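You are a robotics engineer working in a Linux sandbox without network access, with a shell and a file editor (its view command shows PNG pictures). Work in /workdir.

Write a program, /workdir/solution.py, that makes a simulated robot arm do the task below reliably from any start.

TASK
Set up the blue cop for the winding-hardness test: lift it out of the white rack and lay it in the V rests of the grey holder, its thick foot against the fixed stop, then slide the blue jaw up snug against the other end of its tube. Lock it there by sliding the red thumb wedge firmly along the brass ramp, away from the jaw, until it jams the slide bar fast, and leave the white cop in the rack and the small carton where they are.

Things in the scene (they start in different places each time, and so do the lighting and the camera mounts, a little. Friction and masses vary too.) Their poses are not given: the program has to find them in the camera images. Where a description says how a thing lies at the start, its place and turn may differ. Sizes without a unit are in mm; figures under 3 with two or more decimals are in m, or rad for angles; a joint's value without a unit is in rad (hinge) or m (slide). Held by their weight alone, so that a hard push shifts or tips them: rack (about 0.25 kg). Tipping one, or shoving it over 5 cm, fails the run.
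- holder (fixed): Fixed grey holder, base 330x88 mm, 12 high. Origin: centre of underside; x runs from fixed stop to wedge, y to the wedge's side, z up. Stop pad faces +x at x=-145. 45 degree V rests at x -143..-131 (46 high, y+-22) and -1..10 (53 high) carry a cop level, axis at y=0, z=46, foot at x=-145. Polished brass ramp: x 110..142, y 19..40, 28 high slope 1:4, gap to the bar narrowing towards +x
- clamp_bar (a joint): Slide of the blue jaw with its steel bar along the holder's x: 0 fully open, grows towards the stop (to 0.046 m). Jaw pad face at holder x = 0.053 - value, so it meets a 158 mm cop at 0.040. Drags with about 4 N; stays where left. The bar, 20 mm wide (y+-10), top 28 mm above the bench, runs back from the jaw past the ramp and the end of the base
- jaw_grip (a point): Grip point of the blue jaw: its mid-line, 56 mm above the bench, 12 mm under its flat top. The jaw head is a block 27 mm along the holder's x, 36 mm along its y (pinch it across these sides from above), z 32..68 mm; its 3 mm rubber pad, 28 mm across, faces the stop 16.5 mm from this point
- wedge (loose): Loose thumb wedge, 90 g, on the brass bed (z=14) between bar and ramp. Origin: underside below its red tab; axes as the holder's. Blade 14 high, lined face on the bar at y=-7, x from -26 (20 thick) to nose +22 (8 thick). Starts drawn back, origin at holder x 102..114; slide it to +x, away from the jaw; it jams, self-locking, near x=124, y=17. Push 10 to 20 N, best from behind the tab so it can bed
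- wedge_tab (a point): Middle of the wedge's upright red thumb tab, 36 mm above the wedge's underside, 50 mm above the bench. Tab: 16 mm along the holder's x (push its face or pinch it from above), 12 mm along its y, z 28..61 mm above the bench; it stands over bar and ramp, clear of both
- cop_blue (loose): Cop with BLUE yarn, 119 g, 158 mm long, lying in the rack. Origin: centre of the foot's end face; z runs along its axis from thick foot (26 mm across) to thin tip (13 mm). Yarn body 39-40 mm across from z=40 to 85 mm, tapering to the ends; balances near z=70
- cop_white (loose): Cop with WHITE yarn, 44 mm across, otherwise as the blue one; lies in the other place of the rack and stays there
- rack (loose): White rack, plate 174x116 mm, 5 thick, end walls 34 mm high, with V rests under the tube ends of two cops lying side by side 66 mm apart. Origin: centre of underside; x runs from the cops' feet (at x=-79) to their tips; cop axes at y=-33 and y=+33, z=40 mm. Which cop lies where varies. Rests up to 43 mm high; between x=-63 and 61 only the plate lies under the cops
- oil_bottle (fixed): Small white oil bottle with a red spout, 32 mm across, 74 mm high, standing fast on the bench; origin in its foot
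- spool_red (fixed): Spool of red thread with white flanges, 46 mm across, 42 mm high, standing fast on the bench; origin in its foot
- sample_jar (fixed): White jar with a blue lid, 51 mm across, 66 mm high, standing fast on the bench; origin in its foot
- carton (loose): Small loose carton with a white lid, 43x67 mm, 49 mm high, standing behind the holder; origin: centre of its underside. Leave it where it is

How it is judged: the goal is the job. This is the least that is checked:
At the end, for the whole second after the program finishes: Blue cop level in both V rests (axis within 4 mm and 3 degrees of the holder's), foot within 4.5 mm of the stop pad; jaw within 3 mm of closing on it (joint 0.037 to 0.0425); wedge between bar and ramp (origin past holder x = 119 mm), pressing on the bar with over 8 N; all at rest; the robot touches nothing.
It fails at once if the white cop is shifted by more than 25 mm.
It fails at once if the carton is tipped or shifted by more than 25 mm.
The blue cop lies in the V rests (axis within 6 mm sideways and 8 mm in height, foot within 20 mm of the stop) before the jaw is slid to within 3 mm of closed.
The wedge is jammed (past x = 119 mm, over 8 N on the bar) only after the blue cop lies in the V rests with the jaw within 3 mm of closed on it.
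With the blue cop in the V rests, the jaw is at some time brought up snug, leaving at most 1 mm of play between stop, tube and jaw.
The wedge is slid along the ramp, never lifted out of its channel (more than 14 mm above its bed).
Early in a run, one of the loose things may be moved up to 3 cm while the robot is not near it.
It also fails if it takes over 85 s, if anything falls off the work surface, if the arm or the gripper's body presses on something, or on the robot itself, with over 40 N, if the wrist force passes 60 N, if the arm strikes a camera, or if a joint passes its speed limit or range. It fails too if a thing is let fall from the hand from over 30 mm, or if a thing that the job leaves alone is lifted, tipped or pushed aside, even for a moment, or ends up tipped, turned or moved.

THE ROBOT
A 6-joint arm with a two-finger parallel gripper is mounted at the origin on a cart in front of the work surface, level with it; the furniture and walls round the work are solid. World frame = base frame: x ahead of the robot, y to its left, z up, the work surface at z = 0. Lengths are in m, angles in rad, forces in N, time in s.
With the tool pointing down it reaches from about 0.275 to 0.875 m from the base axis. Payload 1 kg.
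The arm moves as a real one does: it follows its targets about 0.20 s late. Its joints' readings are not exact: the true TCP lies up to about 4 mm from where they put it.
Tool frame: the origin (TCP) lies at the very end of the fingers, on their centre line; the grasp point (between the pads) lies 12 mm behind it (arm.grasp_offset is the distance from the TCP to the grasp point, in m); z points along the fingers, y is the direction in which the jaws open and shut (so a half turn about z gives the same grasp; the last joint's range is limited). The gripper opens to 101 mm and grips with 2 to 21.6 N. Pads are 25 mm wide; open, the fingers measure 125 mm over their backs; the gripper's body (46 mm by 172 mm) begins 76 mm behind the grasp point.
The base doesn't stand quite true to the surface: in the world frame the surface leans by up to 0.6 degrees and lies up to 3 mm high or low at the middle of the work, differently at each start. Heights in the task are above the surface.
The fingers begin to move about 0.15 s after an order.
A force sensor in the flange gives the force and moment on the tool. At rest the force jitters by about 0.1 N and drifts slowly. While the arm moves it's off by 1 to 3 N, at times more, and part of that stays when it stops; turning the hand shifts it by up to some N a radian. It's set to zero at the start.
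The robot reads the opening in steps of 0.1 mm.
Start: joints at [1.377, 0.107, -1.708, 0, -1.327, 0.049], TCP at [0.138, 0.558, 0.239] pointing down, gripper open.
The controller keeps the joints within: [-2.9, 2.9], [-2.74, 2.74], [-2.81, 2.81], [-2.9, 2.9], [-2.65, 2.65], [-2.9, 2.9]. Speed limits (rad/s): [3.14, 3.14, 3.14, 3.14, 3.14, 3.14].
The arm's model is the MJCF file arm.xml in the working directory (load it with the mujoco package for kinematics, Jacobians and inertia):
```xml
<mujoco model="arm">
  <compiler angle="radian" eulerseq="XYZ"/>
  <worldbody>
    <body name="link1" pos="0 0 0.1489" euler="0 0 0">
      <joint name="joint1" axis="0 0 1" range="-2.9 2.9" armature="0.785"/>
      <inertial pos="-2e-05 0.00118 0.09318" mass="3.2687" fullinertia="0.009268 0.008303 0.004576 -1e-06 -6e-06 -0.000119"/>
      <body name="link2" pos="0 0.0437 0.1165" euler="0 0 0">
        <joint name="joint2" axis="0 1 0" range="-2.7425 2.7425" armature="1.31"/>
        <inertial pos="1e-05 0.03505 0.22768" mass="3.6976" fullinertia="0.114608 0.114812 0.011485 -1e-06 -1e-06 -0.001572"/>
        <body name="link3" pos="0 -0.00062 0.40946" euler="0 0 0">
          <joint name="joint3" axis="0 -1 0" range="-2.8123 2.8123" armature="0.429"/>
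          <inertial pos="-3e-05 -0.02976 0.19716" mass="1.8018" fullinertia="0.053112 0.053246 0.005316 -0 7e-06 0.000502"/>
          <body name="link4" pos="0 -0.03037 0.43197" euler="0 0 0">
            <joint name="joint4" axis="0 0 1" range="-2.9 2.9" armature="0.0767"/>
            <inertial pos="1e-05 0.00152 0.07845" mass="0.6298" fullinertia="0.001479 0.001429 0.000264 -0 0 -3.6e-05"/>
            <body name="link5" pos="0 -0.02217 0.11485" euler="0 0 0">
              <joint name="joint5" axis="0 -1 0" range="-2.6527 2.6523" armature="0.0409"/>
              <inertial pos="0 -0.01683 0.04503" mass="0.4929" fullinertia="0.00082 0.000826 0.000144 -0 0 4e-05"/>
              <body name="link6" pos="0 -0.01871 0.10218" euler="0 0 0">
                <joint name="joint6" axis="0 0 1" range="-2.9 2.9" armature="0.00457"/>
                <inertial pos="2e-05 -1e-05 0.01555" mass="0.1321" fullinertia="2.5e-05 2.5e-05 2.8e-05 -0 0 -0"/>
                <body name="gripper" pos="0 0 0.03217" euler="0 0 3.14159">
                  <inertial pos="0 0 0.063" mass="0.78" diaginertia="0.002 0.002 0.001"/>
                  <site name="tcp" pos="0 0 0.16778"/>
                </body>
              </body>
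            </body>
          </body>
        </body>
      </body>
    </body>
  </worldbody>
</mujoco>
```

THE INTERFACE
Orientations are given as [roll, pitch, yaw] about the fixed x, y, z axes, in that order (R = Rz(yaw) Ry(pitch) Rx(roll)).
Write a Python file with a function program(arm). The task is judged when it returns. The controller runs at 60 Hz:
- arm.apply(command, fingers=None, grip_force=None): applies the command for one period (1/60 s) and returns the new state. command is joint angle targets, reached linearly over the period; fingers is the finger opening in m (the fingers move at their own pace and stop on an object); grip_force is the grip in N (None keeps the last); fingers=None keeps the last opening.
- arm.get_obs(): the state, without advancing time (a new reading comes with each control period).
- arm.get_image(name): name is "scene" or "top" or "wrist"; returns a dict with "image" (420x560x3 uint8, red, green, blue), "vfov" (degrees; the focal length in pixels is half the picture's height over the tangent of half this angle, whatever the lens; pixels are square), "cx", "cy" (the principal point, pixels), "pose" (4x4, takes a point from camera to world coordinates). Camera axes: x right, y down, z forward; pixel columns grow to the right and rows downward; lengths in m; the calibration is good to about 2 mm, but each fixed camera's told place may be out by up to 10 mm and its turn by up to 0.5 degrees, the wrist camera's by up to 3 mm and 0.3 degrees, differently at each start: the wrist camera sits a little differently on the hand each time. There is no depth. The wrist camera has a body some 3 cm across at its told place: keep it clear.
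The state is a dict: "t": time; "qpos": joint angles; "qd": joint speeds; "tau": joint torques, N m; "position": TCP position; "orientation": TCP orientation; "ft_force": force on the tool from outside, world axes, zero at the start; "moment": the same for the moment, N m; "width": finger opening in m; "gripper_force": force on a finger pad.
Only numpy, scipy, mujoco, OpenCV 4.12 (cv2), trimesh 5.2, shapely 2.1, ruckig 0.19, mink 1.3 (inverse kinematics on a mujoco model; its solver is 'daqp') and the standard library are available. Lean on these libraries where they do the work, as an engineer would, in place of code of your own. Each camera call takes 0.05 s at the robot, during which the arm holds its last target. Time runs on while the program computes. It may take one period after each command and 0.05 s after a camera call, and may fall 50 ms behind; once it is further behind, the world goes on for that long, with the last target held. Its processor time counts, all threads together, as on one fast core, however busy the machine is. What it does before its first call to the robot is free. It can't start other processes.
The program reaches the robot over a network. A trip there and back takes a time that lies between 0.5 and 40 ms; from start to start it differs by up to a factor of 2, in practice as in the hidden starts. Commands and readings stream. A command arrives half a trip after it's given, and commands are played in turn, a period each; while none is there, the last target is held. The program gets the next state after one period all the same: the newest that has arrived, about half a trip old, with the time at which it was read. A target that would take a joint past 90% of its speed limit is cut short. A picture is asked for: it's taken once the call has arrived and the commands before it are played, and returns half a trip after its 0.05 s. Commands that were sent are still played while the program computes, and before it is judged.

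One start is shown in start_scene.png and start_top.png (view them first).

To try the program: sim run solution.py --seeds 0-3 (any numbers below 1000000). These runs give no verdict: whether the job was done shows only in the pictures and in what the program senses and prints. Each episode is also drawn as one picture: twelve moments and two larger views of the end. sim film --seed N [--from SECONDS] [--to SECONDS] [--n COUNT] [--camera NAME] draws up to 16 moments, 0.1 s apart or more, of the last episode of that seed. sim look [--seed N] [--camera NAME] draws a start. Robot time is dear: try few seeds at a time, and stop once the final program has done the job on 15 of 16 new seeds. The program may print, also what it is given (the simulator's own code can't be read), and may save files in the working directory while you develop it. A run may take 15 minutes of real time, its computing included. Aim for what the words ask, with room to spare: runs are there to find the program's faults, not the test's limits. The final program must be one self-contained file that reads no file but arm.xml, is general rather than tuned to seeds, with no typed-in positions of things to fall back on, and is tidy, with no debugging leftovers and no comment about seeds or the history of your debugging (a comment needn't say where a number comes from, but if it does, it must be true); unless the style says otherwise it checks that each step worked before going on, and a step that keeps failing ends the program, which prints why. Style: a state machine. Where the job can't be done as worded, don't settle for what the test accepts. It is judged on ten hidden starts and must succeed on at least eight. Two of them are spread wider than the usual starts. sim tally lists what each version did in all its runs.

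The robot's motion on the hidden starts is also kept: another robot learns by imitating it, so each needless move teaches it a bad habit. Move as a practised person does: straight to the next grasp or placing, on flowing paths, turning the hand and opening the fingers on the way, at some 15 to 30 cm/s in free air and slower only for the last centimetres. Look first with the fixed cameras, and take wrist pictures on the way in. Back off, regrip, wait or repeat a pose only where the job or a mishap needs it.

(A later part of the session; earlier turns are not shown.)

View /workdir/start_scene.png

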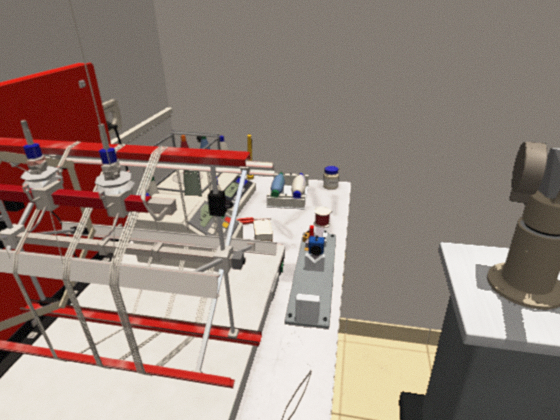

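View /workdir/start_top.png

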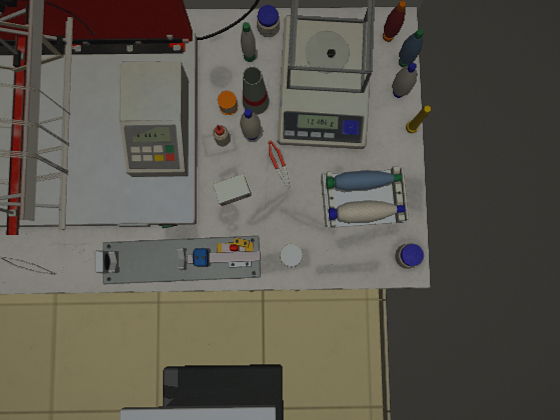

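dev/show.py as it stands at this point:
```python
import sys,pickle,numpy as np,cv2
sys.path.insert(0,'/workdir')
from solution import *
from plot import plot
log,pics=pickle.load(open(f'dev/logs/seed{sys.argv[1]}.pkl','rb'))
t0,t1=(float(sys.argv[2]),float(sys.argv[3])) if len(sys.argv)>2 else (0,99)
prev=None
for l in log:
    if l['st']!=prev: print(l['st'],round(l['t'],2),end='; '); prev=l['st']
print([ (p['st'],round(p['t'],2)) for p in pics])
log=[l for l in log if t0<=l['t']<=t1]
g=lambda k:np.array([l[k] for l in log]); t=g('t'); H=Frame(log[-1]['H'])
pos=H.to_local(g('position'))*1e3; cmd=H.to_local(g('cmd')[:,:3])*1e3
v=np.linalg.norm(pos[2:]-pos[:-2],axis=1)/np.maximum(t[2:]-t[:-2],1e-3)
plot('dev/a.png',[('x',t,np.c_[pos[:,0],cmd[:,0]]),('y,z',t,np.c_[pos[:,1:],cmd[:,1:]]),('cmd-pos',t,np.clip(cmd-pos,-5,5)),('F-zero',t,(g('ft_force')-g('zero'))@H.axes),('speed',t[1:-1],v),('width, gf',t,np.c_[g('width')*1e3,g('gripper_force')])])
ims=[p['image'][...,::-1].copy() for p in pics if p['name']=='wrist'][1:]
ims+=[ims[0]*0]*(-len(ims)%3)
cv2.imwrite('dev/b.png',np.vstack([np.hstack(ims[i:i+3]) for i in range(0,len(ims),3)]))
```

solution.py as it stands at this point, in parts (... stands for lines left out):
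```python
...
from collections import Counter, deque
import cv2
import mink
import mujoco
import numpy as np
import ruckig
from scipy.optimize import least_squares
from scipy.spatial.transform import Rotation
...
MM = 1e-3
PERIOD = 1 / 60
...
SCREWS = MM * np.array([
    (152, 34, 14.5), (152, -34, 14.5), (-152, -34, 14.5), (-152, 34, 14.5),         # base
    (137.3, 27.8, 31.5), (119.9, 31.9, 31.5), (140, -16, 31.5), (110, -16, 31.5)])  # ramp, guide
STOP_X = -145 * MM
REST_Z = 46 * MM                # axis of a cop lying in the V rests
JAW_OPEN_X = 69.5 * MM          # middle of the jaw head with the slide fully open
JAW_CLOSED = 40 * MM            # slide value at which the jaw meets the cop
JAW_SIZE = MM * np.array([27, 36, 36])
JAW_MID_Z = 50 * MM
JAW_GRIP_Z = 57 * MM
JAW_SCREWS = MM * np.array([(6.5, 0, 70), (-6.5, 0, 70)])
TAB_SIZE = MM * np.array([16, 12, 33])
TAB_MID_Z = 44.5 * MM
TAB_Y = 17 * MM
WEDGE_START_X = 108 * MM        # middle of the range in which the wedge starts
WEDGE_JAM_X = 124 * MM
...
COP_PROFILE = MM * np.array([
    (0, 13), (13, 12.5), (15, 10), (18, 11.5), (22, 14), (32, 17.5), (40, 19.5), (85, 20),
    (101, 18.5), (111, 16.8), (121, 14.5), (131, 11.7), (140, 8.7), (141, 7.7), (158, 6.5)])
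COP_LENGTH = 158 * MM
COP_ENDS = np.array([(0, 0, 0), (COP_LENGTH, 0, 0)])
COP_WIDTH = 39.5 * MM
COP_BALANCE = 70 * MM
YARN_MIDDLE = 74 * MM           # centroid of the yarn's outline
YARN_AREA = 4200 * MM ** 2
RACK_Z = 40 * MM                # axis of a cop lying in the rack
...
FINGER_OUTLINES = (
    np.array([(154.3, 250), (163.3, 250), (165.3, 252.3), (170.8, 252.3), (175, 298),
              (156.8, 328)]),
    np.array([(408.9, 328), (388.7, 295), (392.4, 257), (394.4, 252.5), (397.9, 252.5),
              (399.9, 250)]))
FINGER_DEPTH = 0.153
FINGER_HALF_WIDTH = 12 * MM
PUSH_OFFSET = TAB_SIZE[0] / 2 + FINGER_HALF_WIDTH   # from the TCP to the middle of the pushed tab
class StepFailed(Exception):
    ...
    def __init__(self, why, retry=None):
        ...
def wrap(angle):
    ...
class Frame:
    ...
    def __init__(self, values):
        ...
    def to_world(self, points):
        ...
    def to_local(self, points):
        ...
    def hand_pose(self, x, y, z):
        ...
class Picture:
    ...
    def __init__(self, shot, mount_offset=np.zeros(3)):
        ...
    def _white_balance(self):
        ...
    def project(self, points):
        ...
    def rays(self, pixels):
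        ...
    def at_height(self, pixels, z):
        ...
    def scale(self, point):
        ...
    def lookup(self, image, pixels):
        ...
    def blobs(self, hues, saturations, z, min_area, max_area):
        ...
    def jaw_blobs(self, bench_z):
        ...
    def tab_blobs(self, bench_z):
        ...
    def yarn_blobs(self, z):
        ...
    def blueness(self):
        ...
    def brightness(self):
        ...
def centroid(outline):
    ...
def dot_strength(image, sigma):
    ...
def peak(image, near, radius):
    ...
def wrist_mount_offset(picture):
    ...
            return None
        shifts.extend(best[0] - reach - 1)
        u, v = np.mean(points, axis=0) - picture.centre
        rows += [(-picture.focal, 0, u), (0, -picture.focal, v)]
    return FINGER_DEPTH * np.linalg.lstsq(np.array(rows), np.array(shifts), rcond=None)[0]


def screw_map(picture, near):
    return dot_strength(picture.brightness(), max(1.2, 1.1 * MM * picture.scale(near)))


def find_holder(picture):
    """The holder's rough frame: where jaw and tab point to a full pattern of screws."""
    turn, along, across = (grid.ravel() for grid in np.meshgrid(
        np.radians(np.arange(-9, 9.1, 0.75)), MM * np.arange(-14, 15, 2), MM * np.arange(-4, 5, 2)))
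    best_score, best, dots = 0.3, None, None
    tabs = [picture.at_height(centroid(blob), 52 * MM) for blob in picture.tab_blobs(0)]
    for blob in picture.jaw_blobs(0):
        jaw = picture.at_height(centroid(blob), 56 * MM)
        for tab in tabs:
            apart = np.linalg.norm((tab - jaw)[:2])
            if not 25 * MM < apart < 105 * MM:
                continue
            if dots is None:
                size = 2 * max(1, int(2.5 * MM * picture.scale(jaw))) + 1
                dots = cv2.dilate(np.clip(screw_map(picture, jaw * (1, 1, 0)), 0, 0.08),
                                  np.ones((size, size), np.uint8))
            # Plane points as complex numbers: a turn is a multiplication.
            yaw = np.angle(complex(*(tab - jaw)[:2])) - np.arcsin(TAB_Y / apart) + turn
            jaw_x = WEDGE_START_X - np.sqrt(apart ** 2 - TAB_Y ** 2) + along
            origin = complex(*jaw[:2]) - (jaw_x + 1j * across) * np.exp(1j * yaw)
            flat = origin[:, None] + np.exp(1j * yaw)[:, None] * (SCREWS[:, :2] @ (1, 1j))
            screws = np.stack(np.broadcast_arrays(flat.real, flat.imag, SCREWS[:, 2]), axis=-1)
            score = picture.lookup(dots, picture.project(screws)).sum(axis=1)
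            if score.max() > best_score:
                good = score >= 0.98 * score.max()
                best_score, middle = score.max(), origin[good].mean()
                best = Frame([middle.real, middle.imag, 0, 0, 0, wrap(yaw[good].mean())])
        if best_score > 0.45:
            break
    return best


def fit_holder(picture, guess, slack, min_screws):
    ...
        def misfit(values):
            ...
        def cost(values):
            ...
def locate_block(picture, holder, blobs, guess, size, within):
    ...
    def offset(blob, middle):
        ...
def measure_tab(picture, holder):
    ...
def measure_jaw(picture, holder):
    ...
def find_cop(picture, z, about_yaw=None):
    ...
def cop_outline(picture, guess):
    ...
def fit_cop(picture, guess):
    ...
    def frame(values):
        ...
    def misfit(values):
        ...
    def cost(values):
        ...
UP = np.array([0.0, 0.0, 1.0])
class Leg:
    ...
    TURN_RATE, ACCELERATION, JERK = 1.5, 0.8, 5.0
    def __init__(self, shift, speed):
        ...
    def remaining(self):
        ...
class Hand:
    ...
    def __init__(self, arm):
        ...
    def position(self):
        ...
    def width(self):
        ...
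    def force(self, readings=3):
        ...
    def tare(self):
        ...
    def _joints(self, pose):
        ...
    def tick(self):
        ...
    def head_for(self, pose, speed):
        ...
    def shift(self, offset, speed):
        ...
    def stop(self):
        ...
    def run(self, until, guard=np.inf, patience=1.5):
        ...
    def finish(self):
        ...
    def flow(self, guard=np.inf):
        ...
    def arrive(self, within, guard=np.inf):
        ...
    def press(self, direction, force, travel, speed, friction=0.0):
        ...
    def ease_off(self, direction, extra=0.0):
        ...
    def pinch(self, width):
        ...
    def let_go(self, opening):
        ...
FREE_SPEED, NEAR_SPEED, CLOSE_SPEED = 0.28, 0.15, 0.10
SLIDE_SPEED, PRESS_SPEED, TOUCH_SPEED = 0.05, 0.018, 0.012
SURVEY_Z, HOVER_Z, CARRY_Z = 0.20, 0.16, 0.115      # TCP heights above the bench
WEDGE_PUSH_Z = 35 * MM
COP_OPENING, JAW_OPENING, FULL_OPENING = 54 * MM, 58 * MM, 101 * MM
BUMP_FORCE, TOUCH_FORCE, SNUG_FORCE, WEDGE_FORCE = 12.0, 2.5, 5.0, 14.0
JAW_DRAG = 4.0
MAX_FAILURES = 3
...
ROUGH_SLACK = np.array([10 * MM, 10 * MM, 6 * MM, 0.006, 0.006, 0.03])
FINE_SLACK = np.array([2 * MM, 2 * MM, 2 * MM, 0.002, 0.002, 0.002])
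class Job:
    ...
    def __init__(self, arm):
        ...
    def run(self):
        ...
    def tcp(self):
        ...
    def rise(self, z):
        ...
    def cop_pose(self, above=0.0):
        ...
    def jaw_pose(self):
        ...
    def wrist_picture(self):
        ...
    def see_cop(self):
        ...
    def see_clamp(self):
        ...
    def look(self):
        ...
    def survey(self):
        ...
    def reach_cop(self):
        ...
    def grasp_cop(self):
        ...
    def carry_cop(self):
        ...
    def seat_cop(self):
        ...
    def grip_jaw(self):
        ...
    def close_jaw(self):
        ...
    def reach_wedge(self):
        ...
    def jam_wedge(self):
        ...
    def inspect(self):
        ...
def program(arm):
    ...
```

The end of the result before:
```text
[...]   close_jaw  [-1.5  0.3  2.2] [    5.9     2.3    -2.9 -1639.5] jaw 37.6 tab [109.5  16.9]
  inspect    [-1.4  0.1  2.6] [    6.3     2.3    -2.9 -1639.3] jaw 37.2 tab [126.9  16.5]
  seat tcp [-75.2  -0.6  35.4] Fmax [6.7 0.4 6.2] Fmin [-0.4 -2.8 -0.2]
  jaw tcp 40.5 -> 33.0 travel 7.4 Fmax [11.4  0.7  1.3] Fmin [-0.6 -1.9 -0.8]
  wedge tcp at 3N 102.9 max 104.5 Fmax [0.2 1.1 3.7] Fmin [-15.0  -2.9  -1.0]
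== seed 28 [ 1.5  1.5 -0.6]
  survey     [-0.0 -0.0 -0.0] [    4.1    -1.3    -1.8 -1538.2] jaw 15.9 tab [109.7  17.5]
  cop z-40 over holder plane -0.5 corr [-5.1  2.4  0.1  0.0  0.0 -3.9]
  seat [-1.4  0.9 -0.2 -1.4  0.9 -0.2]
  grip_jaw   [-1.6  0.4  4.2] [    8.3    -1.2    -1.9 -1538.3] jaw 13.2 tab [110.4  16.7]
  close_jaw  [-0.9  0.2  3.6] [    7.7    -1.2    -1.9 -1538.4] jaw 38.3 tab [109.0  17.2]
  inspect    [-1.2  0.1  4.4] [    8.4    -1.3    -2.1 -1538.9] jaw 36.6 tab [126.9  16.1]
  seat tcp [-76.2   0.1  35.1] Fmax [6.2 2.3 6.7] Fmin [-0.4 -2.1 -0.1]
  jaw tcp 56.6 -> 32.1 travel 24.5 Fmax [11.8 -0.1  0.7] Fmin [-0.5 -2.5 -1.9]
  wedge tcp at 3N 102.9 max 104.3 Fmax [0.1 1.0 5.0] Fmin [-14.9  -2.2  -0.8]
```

```bash
cd /workdir; cat > dev/ba5.py <<'E'
import sys,pickle,numpy as np
sys.path.insert(0,'/workdir')
from solution import *
np.set_printoptions(precision=2,suppress=True,linewidth=190)
seeds=sys.argv[1:]; V=[]; X0=[]
for r,s in enumerate(seeds):
    log,pics=pickle.load(open(f'dev/logs/seed{s}.pkl','rb'))
    for c in pics[2:]:
        if c['st']=='reach_cop': continue
        p=Picture(c,c['off'])
        if c['st']=='survey': H=H0=fit_holder(p,find_holder(p),ROUGH_SLACK,6); X0.append(np.r_[H.values,0,0,0,0,0,0])
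        elif c['st']=='seat_cop': H=H0
        else:
            H=fit_holder(p,H0,FINE_SLACK*2,4)
            if H is None: print('nofit',s,c['st']); continue
        V.append([r,c['st'],p,screw_map(p,H.to_world(SCREWS[-1]*(0.5,0,1))),H.to_world(SCREWS)])
def model(x):
    a,b,h,r1x,r1y,r2x,r2y,g1,g2,gy=x[:10]
    return np.array([(a,b,h),(a,-b,h),(-a,-b,h),(-a,b,h),(r1x,r1y,h+.016),(r2x,r2y,h+.016),(g1,gy,h+.016),(g2,gy,h+.016)])+np.outer([0,0,0,0,1,1,0,0],[0,0,x[10]])+np.outer([0,0,0,0,0,0,1,1],[0,0,x[11]])
N=12
def pred(x,r,p):
    q=x[N+12*r:N+12+12*r]; P=(Frame(q[:6]).to_world(model(x))-p.origin)@p.axes
    piv=np.array([0,.028,.16]); P=Rotation.from_rotvec(q[6:9]).apply(P-piv)+piv+q[9:12]
    return p.centre+p.focal*P[:,:2]/P[:,2:]
x=np.r_[np.array([152,34,15.5,137.3,27.8,119.9,31.9,140,110,-16,0,0])*MM,np.ravel(X0)]
for it in range(3):
    O=[]
    for r,st,p,D,W in V:
        uv=p.project(W) if it==0 else pred(x,r,p); k=[peak(D,u,max(2,round((3 if it==0 else 2)*MM*p.scale(w)))) for u,w in zip(uv,W)]
        idx=[i for i in range(8) if k[i] and k[i][1]>0.04 and k[i][0][1]<392]; O.append((idx,np.array([k[i][0] for i in idx]).reshape(-1,2)))
    def res(x):
        out=[]
        for (r,st,p,D,W),(idx,uv) in zip(V,O):
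            e=(pred(x,r,p)[idx]-uv)
            if st in('survey','grip_jaw') and len(idx): m=e.mean(0); e=e-m*0.7
            e=e/0.4; n=np.linalg.norm(e,axis=1,keepdims=True)+1e-9; out+=list((e/n*np.sqrt(4*np.log1p(n*n/4))).ravel())
        q=x[N:].reshape(-1,12)
        return np.r_[out,q[:,3:5].ravel()/.006,q[:,6:9].ravel()/.003,q[:,9:12].ravel()/.0004,(x[2]-.0155)/1e-4]
    x=least_squares(res,x,method='lm',x_scale=.001,ftol=1e-4).x
print(x[:N]*1e3); print(x[N:].reshape(-1,12)*1e3)
for (r,st,p,D,W),(idx,uv) in zip(V,O): print(seeds[r],st,*[f'{i}:{e.round(1)}' for i,e in zip(idx,pred(x,r,p)[idx]-uv)])
E
time python3 dev/ba5.py 1 2 34 11 13 18 28; python3 dev/show.py 13
```

View /workdir/dev/b.png

```text
nofit 13 grip_jaw
nofit 13 close_jaw
nofit 13 close_jaw
nofit 28 close_jaw
[151.04  34.05  15.5  136.39  27.58 119.07  31.88 139.03 109.08 -15.67   1.98   3.66]
[[  459.71    29.66     4.7     -2.96     1.07 -1499.26     2.26     3.14    -1.19    -0.       0.       0.  ]
 [  453.08   -16.85     0.39     0.5    -14.86 -1641.25     1.43     5.19    -1.55     0.       0.01     0.01]
 [  449.13    53.79     1.65     0.99     4.82 -1548.95     2.72     5.18    -3.32    -0.       0.       0.  ]
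 [  449.94    -2.05     0.09     7.59    -3.87 -1649.       2.98     7.73    -1.77     0.01     0.01     0.03]
 [  456.97    87.25     5.94    -6.12     1.46 -1608.7      2.82     1.67     1.69     0.01     0.       0.  ]
 [  456.22    92.83     5.72     7.73     4.28 -1640.65     4.29     1.81    -1.28     0.01     0.       0.01]
 [  461.88    85.75     6.97     3.6     -1.9  -1541.36     2.17     1.27    -1.34    -0.       0.       0.  ]]
1 survey 0:[0.  0.2] 1:[-0.  -0.2] 2:[-0.2 -0.1] 3:[-0.2 -0.2] 4:[ 0.1 -0.6] 5:[-0.1 -0.5] 6:[ 0.3 -0.3] 7:[ 0.1 -0.7]
1 seat_cop 2:[ 0.2 -0. ] 3:[-0.4 -0.5]
1 grip_jaw 0:[-0.9  0.2] 1:[0.  0.1] 4:[0.3 0.3] 5:[-0.3  0.4] 6:[ 0.1 -0.1] 7:[ 0.2 -0.5]
1 close_jaw 4:[-0.7  0.9] 5:[ 0.7 -0. ] 6:[ 0.2 -0.3] 7:[-0.  -0.1]
1 inspect 0:[-0.3  0.5] 1:[-0.3  0.2] 4:[-0.   0.3] 5:[-0.1 -0.1] 6:[ 0.1 -0.3] 7:[-0.1  0.2]
2 survey 0:[-0.6  1.6] 1:[-0.2  1.3] 2:[0.4 0.8] 3:[0.  0.9] 4:[-0.1  0.7] 5:[0.1 0.9] 6:[-0.3  0.6] 7:[0.1 0.9]
2 seat_cop 2:[1.4 0. ] 3:[-0.9  0.2]
2 grip_jaw 0:[0.7 0.5] 1:[0.5 0.8] 4:[-0.5  0.8] 5:[0.2 0.8] 6:[0.4 1.5] 7:[-0.2  0.9]
2 close_jaw 0:[ 0.5 -1.3] 1:[-0.4 -0.1] 4:[ 0.7 -0.3] 5:[0.4 1. ] 6:[0.8 0.3] 7:[-0.1 -0. ]
2 inspect 0:[ 0.  -0.7] 1:[-0.3 -0.3] 4:[-0.  -0.2] 5:[-0.1 -0.2] 6:[-0.4  0.3] 7:[-0.2  0. ]
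34 survey 0:[-0.1  0. ] 1:[-0.7  0.1] 2:[-0.5  0.8] 3:[-0.3  0.3] 4:[-0.6 -0.1] 5:[-0.6 -0.4] 6:[-0.3 -0.3] 7:[-0.2 -0.2]
34 seat_cop 2:[ 0.  -0.1] 3:[ 0.2 -0.3]
34 grip_jaw 0:[ 0.2 -0.1] 1:[-0. -0.] 4:[-0.  0.] 5:[ 0.2 -0.1] 6:[0.2 0.4] 7:[ 0.2 -0. ]
34 close_jaw 0:[ 0.2 -0. ] 1:[0.1 0.1] 4:[-0.1 -0.3] 5:[-0.  -0.1] 6:[0.1 0. ] 7:[-0.1  0.1]
34 inspect 0:[0.  0.2] 1:[-0.3  0.1] 4:[0.  0.4] 5:[-0.4 -0.1] 6:[ 0.4 -0. ] 7:[-0.3  0.2]
11 survey 0:[-0.   1.7] 1:[-0.3  1.4] 2:[0.7 2.4] 3:[0.7 2.4] 4:[-0.7  1.4] 5:[-0.8  1.5] 6:[-0.1  1.2] 7:[-0.1  1.8]
11 seat_cop 2:[0.  0.2] 3:[-0.4 -1.2]
11 grip_jaw 0:[0.1 2. ] 1:[-0.4  2.1] 4:[-0.5  2.7] 5:[-0.5  2.4] 6:[-0.9  1.8] 7:[-0.2  2.2]
11 close_jaw 0:[ 0.3 -0.1] 1:[0.4 0.4] 4:[ 0.4 -0.4] 5:[ 0.  -0.3] 6:[ 0.2 -0.2] 7:[0.3 0.2]
11 inspect 0:[-0.4 -0.2] 1:[-0.3 -0.1] 4:[-0.1 -0. ] 5:[-0.4 -0.2] 6:[-0.3 -0.1] 7:[0.  0.1]
13 survey 0:[-0.3  0.8] 1:[-1.3  0.7] 2:[-0.4  0.8] 3:[-0.8  0.8] 4:[-0.5  0.8] 5:[-0.7  0.7] 6:[-0.2  1. ] 7:[-0.2 -0.4]
13 seat_cop 2:[0.1 0. ] 3:[-0.1 -0.2]
13 grip_jaw 0:[ 0.3 -0.1] 1:[0.5 0.3] 4:[-0.9  1.8] 5:[0.6 1.7] 6:[0.7 2.5] 7:[ 3.8 -4.1]
13 inspect 0:[-0.1 -0.1] 1:[-1.7  0.7] 4:[ 0. -1.] 5:[0.3 0.6] 6:[ 0.4 -2. ] 7:[0.5 0. ]
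18 survey 0:[-0.3  1. ] 1:[-0.   1.3] 2:[0.5 1.2] 3:[0.5 0.8] 4:[-0.4  0.3] 5:[-0.5  0.5] 6:[-0.1 -0. ] 7:[0.  0.7]
18 seat_cop 2:[0.  0.1] 3:[ 0.  -0.3]
18 grip_jaw 4:[0.1 0.9] 5:[-0.1  1. ] 6:[-0.4  1.1] 7:[-1.   1.2]
18 close_jaw 0:[ 0.1 -0.4] 1:[0.7 0.1] 4:[-0.1 -0.5] 5:[ 0.1 -0.2] 6:[0.3 0.2] 7:[-0.9 -0. ]
18 inspect 0:[-0.1 -0.1] 1:[-0.1  0.2] 4:[0.6 0.7] 5:[-0.7 -1.9] 6:[-0.4  0. ] 7:[0.2 0.7]
28 survey 0:[-0.5  1.4] 1:[-0.2  0.8] 2:[-0.8  1.4] 3:[-0.5  1.2] 4:[-0.5  0.2] 5:[-0.6  0.2] 6:[-0.1 -0.1] 7:[-0.4  0.1]
28 seat_cop 2:[-0.1 -0. ] 3:[ 0.2 -0.2]
28 grip_jaw 0:[ 0.2 -1.1] 1:[ 0.5 -0.8] 4:[0.9 0.9] 5:[ 1.6 -1.5] 6:[-0.2  0.6] 7:[-0.6 -1.1]
28 inspect 0:[-0.1 -0.1] 1:[-0.1  0.2] 4:[0.2 0.2] 5:[0.1 0.2] 6:[-0.1 -0.3] 7:[0.  0.2]
survey 0.13; reach_cop 2.91; grasp_cop 5.02; carry_cop 6.32; seat_cop 9.78; grip_jaw 11.73; close_jaw 13.63; grip_jaw 16.16; close_jaw 17.04; reach_wedge 18.32; jam_wedge 19.48; inspect 21.21; [('look', 0.06), ('look', 0.12), ('survey', 2.83), ('reach_cop', 4.83), ('seat_cop', 11.72), ('grip_jaw', 13.03), ('close_jaw', 16.08), ('grip_jaw', 16.14), ('close_jaw', 18.31), ('inspect', 22.23)]

real	0m7.917s
user	0m8.235s
sys	0m0.249s
```

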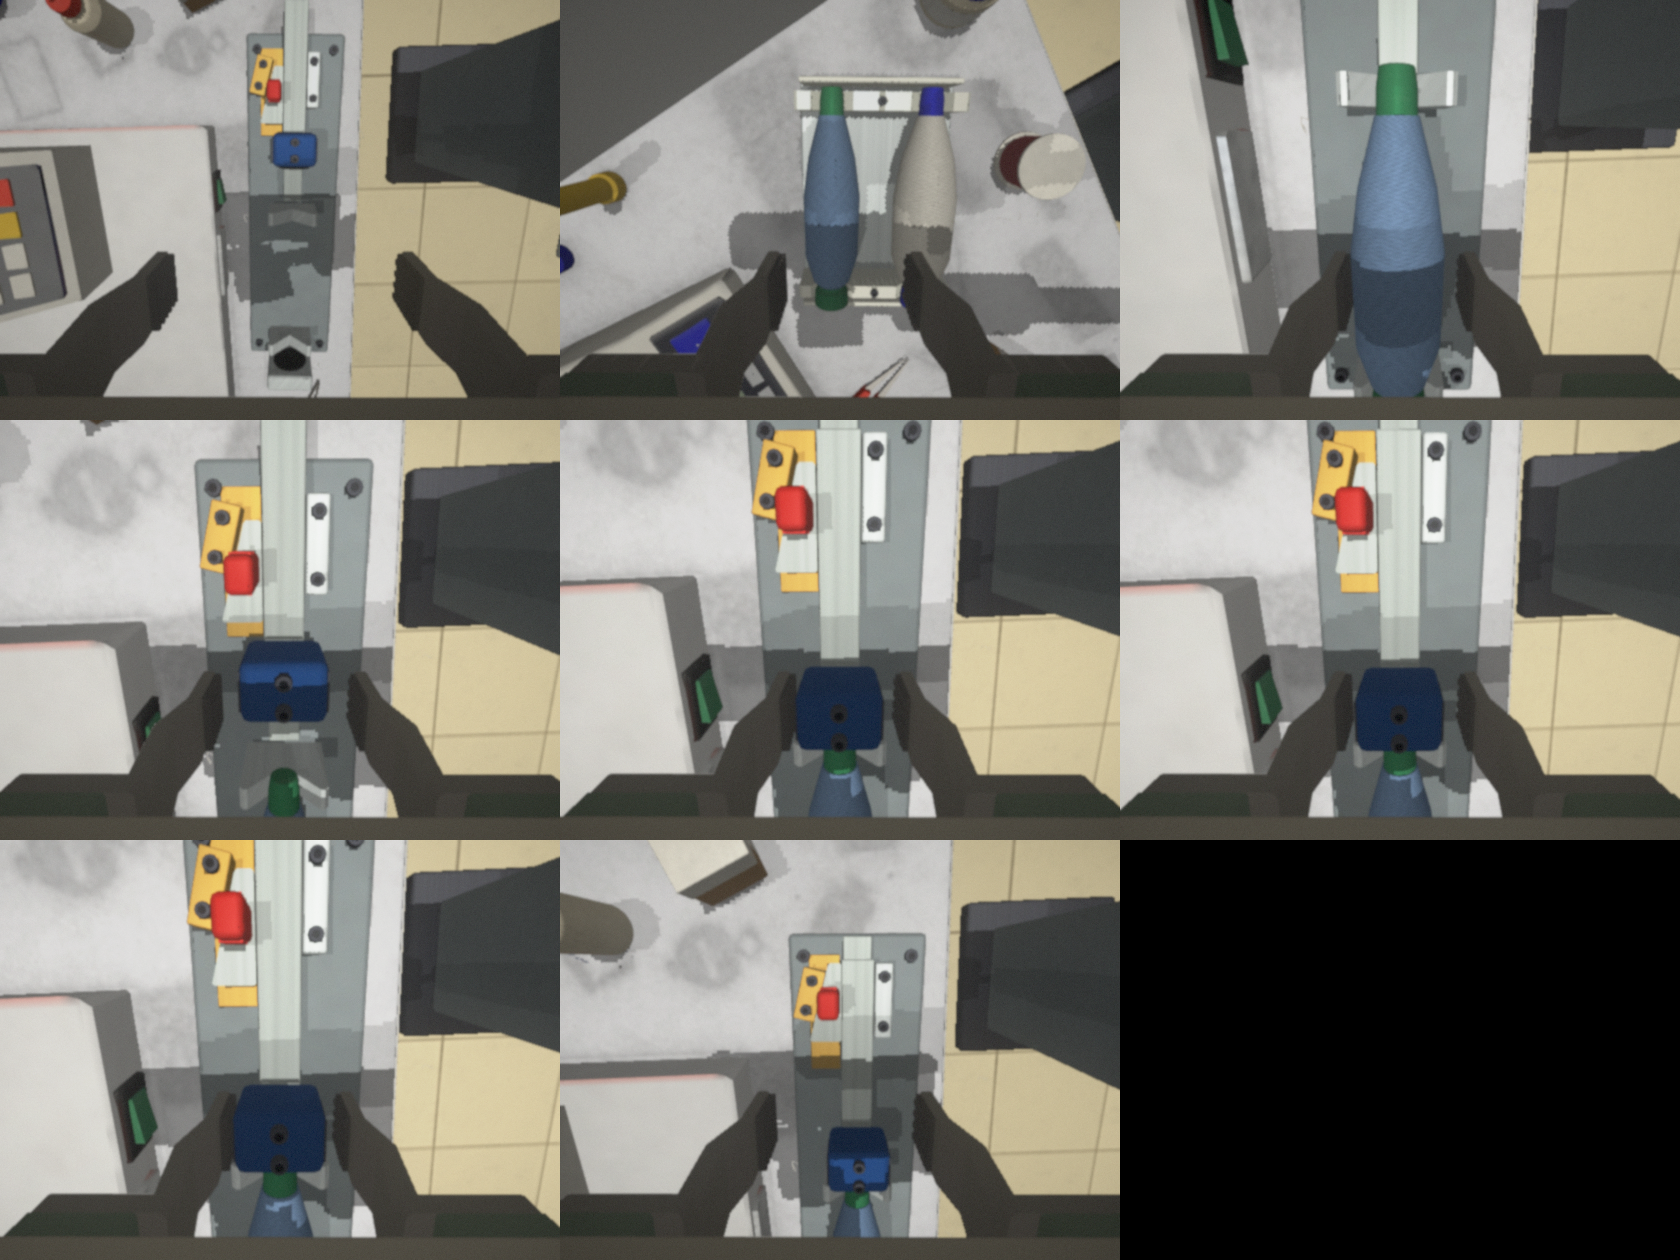

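```bash
cd /workdir; python3 - <<'E'
s=open('solution.py').read()
a=s.index("def screw_map"); b=s.index("def find_holder")
s=s[:a]+'''def screw_map(picture, near):
    """Screw-likeness: the socket or the whole head stands out, depending on the light."""
    brightness, scale = picture.brightness(), picture.scale(near)
    return sum(dot_strength(brightness, max(1.2, size * scale)) for size in (1.2 * MM, 2.4 * MM)) / 2


'''+s[b:]
open('solution.py','w').write(s)
s=open('dev/ba5.py').read()
s=s.replace("        V.append([r,","        tt=np.array([l['t'] for l in log]); i=np.searchsorted(tt,c['t']-0.04)-1; p.vel=(log[i]['position']-log[i-2]['position'])/(tt[i]-tt[i-2])\n        V.append([r,")
s=s.replace("-p.origin)@p.axes","-p.origin+p.vel*q[11])@p.axes").replace("+piv+q[9:12]","+piv").replace("q[:,9:12].ravel()/.0004","q[:,9:11].ravel()/.0004,(q[:,11]-.007)/.01")
s=s.replace("            if st in('survey','grip_jaw') and len(idx): m=e.mean(0); e=e-m*0.7\n","")
s=s.replace(",(x[2]-.0155)/1e-4]",",(x[2]-.0155)/1e-4]").replace("k[i][1]>0.04","k[i][1]>0.03")
s=s.replace("O.append((idx,","O.append((idx,").replace("print(x[:N]*1e3)","print(x[:N]*1e3,np.mean(res(x)**2))")
open('dev/ba5.py','w').write(s)
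E
python3 dev/ba5.py 1 2 34 11 13 18 28
```

```text
nofit 13 close_jaw
[151.13  34.17  15.5  136.55  27.41 119.16  31.75 139.15 109.25 -15.62   1.31   3.24] 0.5800183307896523
[[  459.57    29.86     3.81    -1.56     2.26 -1499.56     1.75     3.34    -2.15     0.       0.      -0.29]
 [  452.94   -16.58     0.24    -0.22    -9.98 -1638.32     3.26     4.95     0.46     0.       0.       2.92]
 [  449.2     53.94     1.01     0.45     3.36 -1547.97     2.73     7.11    -1.54     0.       0.       0.21]
 [  450.06    -2.08    -1.21     6.14    -6.8  -1648.72     3.15     8.38     0.7      0.       0.       7.34]
 [  456.84    87.45     4.96   -11.55     2.53 -1610.04     3.99     4.34    -0.08     0.       0.       0.86]
 [  456.23    92.85     4.75     5.1      4.65 -1639.95     4.01     1.84    -0.09     0.       0.       3.51]
 [  461.99    85.83     3.44     1.99   -11.35 -1540.57     3.72     4.88    -0.37     0.       0.      -0.46]]
1 survey 0:[-0.   0.2] 1:[0.3 0.1] 2:[-0.   0.4] 3:[0.  0.2] 4:[-0.1 -0.4] 5:[-0.1 -0.3] 6:[ 0.  -0.4] 7:[ 0.1 -0.5]
1 seat_cop 2:[ 0.4 -0.3] 3:[-0.5 -0.6]
1 grip_jaw 0:[-0.4  0.3] 1:[0.1 0.7] 4:[ 0.2 -0.1] 5:[-0.1 -0.1] 6:[-0.1  0.1] 7:[0.1 0.1]
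1 close_jaw 4:[0.1 0.2] 5:[ 0.2 -0.1] 6:[ 0.2 -0.3] 7:[-0.  -0.1]
1 inspect 0:[-0.1  0.2] 1:[-0.2  0.3] 4:[-0.2  0.2] 5:[-0.1  0.1] 6:[ 0.  -0.1] 7:[-0.   0.2]
2 survey 0:[-0.6  0.7] 1:[0.  0.5] 2:[0.1 0.3] 3:[0.1 0.1] 4:[ 0.1 -0.2] 5:[-0.   0.1] 6:[-0.3 -0.4] 7:[ 0. -0.]
2 seat_cop 2:[0.1 0.2] 3:[-0.1 -0.1]
2 grip_jaw 0:[ 0.2 -0.5] 1:[ 0.1 -0. ] 4:[0.1 0. ] 5:[0.3 0.1] 6:[0.3 0.3] 7:[-0.3 -0.3]
2 close_jaw 0:[-0.3 -1.1] 1:[-0.5 -0.6] 4:[0.2 0.1] 5:[0.3 0.6] 6:[0.  0.3] 7:[-0.2  0.1]
2 inspect 0:[-0.1 -0.8] 1:[-0.3 -0.4] 4:[-0.1 -0. ] 5:[-0.1  0.1] 6:[0.1 0. ] 7:[-0.3  0.2]
34 survey 0:[ 0.1 -0. ] 1:[-0.  -0.1] 2:[-0.2  1.1] 3:[-0.1  0.6] 4:[-0.3 -0.5] 5:[-0.2 -0. ] 6:[-0.  -0.3] 7:[-0.1 -0.3]
34 seat_cop 2:[ 0.1 -0.2] 3:[ 0.  -0.3]
34 grip_jaw 0:[0.1 0.2] 1:[0.3 0.4] 4:[0.2 0. ] 5:[0.1 0.1] 6:[ 0. -0.] 7:[-0.1 -0.2]
34 close_jaw 0:[-0.  -0.5] 1:[-0.3 -0. ] 4:[ 0.1 -0. ] 5:[ 0.2 -0.2] 6:[-0.1 -0.2] 7:[-0.1  0. ]
34 inspect 0:[0.1 0.2] 1:[-0.1  0.3] 4:[-0.2  0.1] 5:[-0.1  0.4] 6:[0.1 0.1] 7:[-0.1  0.2]
11 survey 0:[-0.1  0.1] 1:[-0.  -0.1] 2:[0.3 0.7] 3:[-0.   0.6] 4:[-0.3 -0.4] 5:[-0.5  0.1] 6:[-0.1 -0.2] 7:[-0.1  0.1]
11 seat_cop 2:[ 0.2 -0.1] 3:[-0.4 -2.3]
11 grip_jaw 0:[ 0.1 -0.1] 1:[0.2 0. ] 4:[-0.   0.1] 5:[0.1 0. ] 6:[-0.2 -0.1] 7:[-0.1 -0.1]
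11 close_jaw 0:[0.  0.1] 1:[0.1 0.6] 4:[ 0.1 -0.1] 5:[0.1 0.1] 6:[0.3 0. ] 7:[-0.1  0.4]
11 inspect 0:[-0.3 -0.4] 1:[ 0.3 -0. ] 4:[ 0.  -0.1] 5:[-0.3 -0.1] 6:[-0.1 -0.1] 7:[-0.   0.1]
13 survey 0:[0.3 0.2] 1:[-0.1  0.3] 2:[0.3 1.3] 3:[-0.2  0.9] 4:[-0.1 -0.4] 5:[-0.4 -0.2] 6:[ 0.1 -0.2] 7:[-0.  -0.4]
13 seat_cop 2:[ 0.2 -0.1] 3:[-0.1 -0.4]
13 grip_jaw 0:[ 0.6 -0.1] 1:[-0.5  0.3] 4:[-0.4  0.2] 5:[ 0.1 -0.4] 6:[0.1 0.5] 7:[ 0.3 -0.6]
13 close_jaw 0:[-0.4 -0.8] 1:[-1.2 -0.1] 4:[-0.  0.] 5:[-0.  -0.1] 6:[0.2 0.3] 7:[0.5 0. ]
13 grip_jaw 0:[ 0.1 -0.8] 1:[-0.5 -0.3] 4:[-0.3  0.1] 5:[0.1 0.1] 6:[0.  0.6] 7:[ 0.4 -0. ]
13 inspect 0:[0.2 0.1] 1:[-0.1  0.3] 4:[-0.2 -0. ] 5:[-0.3  0.6] 6:[ 0.3 -1. ] 7:[0.1 0.4]
18 survey 0:[-0.   0.3] 1:[-0.1  0.3] 2:[0.4 1.8] 3:[0.3 0.4] 4:[-0.2 -0.4] 5:[-0.3  0. ] 6:[-0.1 -0.5] 7:[-0.  -0.1]
18 seat_cop 2:[ 0.2 -0.1] 3:[-0.1 -0.9]
18 grip_jaw 4:[ 0.1 -0.2] 5:[-0.1 -0.1] 6:[ 0.2 -0. ] 7:[-0.1  0.3]
18 close_jaw 0:[-0.   0.2] 1:[0.4 0.7] 4:[-0.1 -0.2] 5:[-0.2 -0.2] 6:[0.1 0.2] 7:[-0. -0.]
18 inspect 0:[ 0.1 -0. ] 1:[0.1 0.1] 4:[0.2 0.5] 5:[-0.2 -1. ] 6:[-0.1 -0.2] 7:[-0.   0.3]
28 survey 0:[-1.5 -1.2] 1:[0.1 0.6] 2:[-0.1 -0.3] 3:[ 0.6 -0.9] 4:[-0.1  0. ] 5:[-0.3  0.2] 6:[0.2 0.1] 7:[-0.   0.2]
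28 seat_cop 2:[0.1 1.7] 3:[-0.1  0.2]
28 grip_jaw 0:[ 0.1 -0.1] 1:[-0.1  0.1] 4:[0.3 0.3] 5:[ 0.4 -0.3] 6:[-0. -0.] 7:[-0.3 -0.6]
28 close_jaw 0:[-0.  -2.1] 1:[-0.3 -1.4] 4:[0.3 0.2] 5:[0.4 0.1] 6:[-0.4 -0.3] 7:[-0.   0.1]
28 inspect 0:[-0.1 -0.7] 1:[0.  0.1] 4:[-0.3  0.3] 5:[-0.1  0.3] 6:[-0.1  0.4] 7:[-0.2 -0.1]
```

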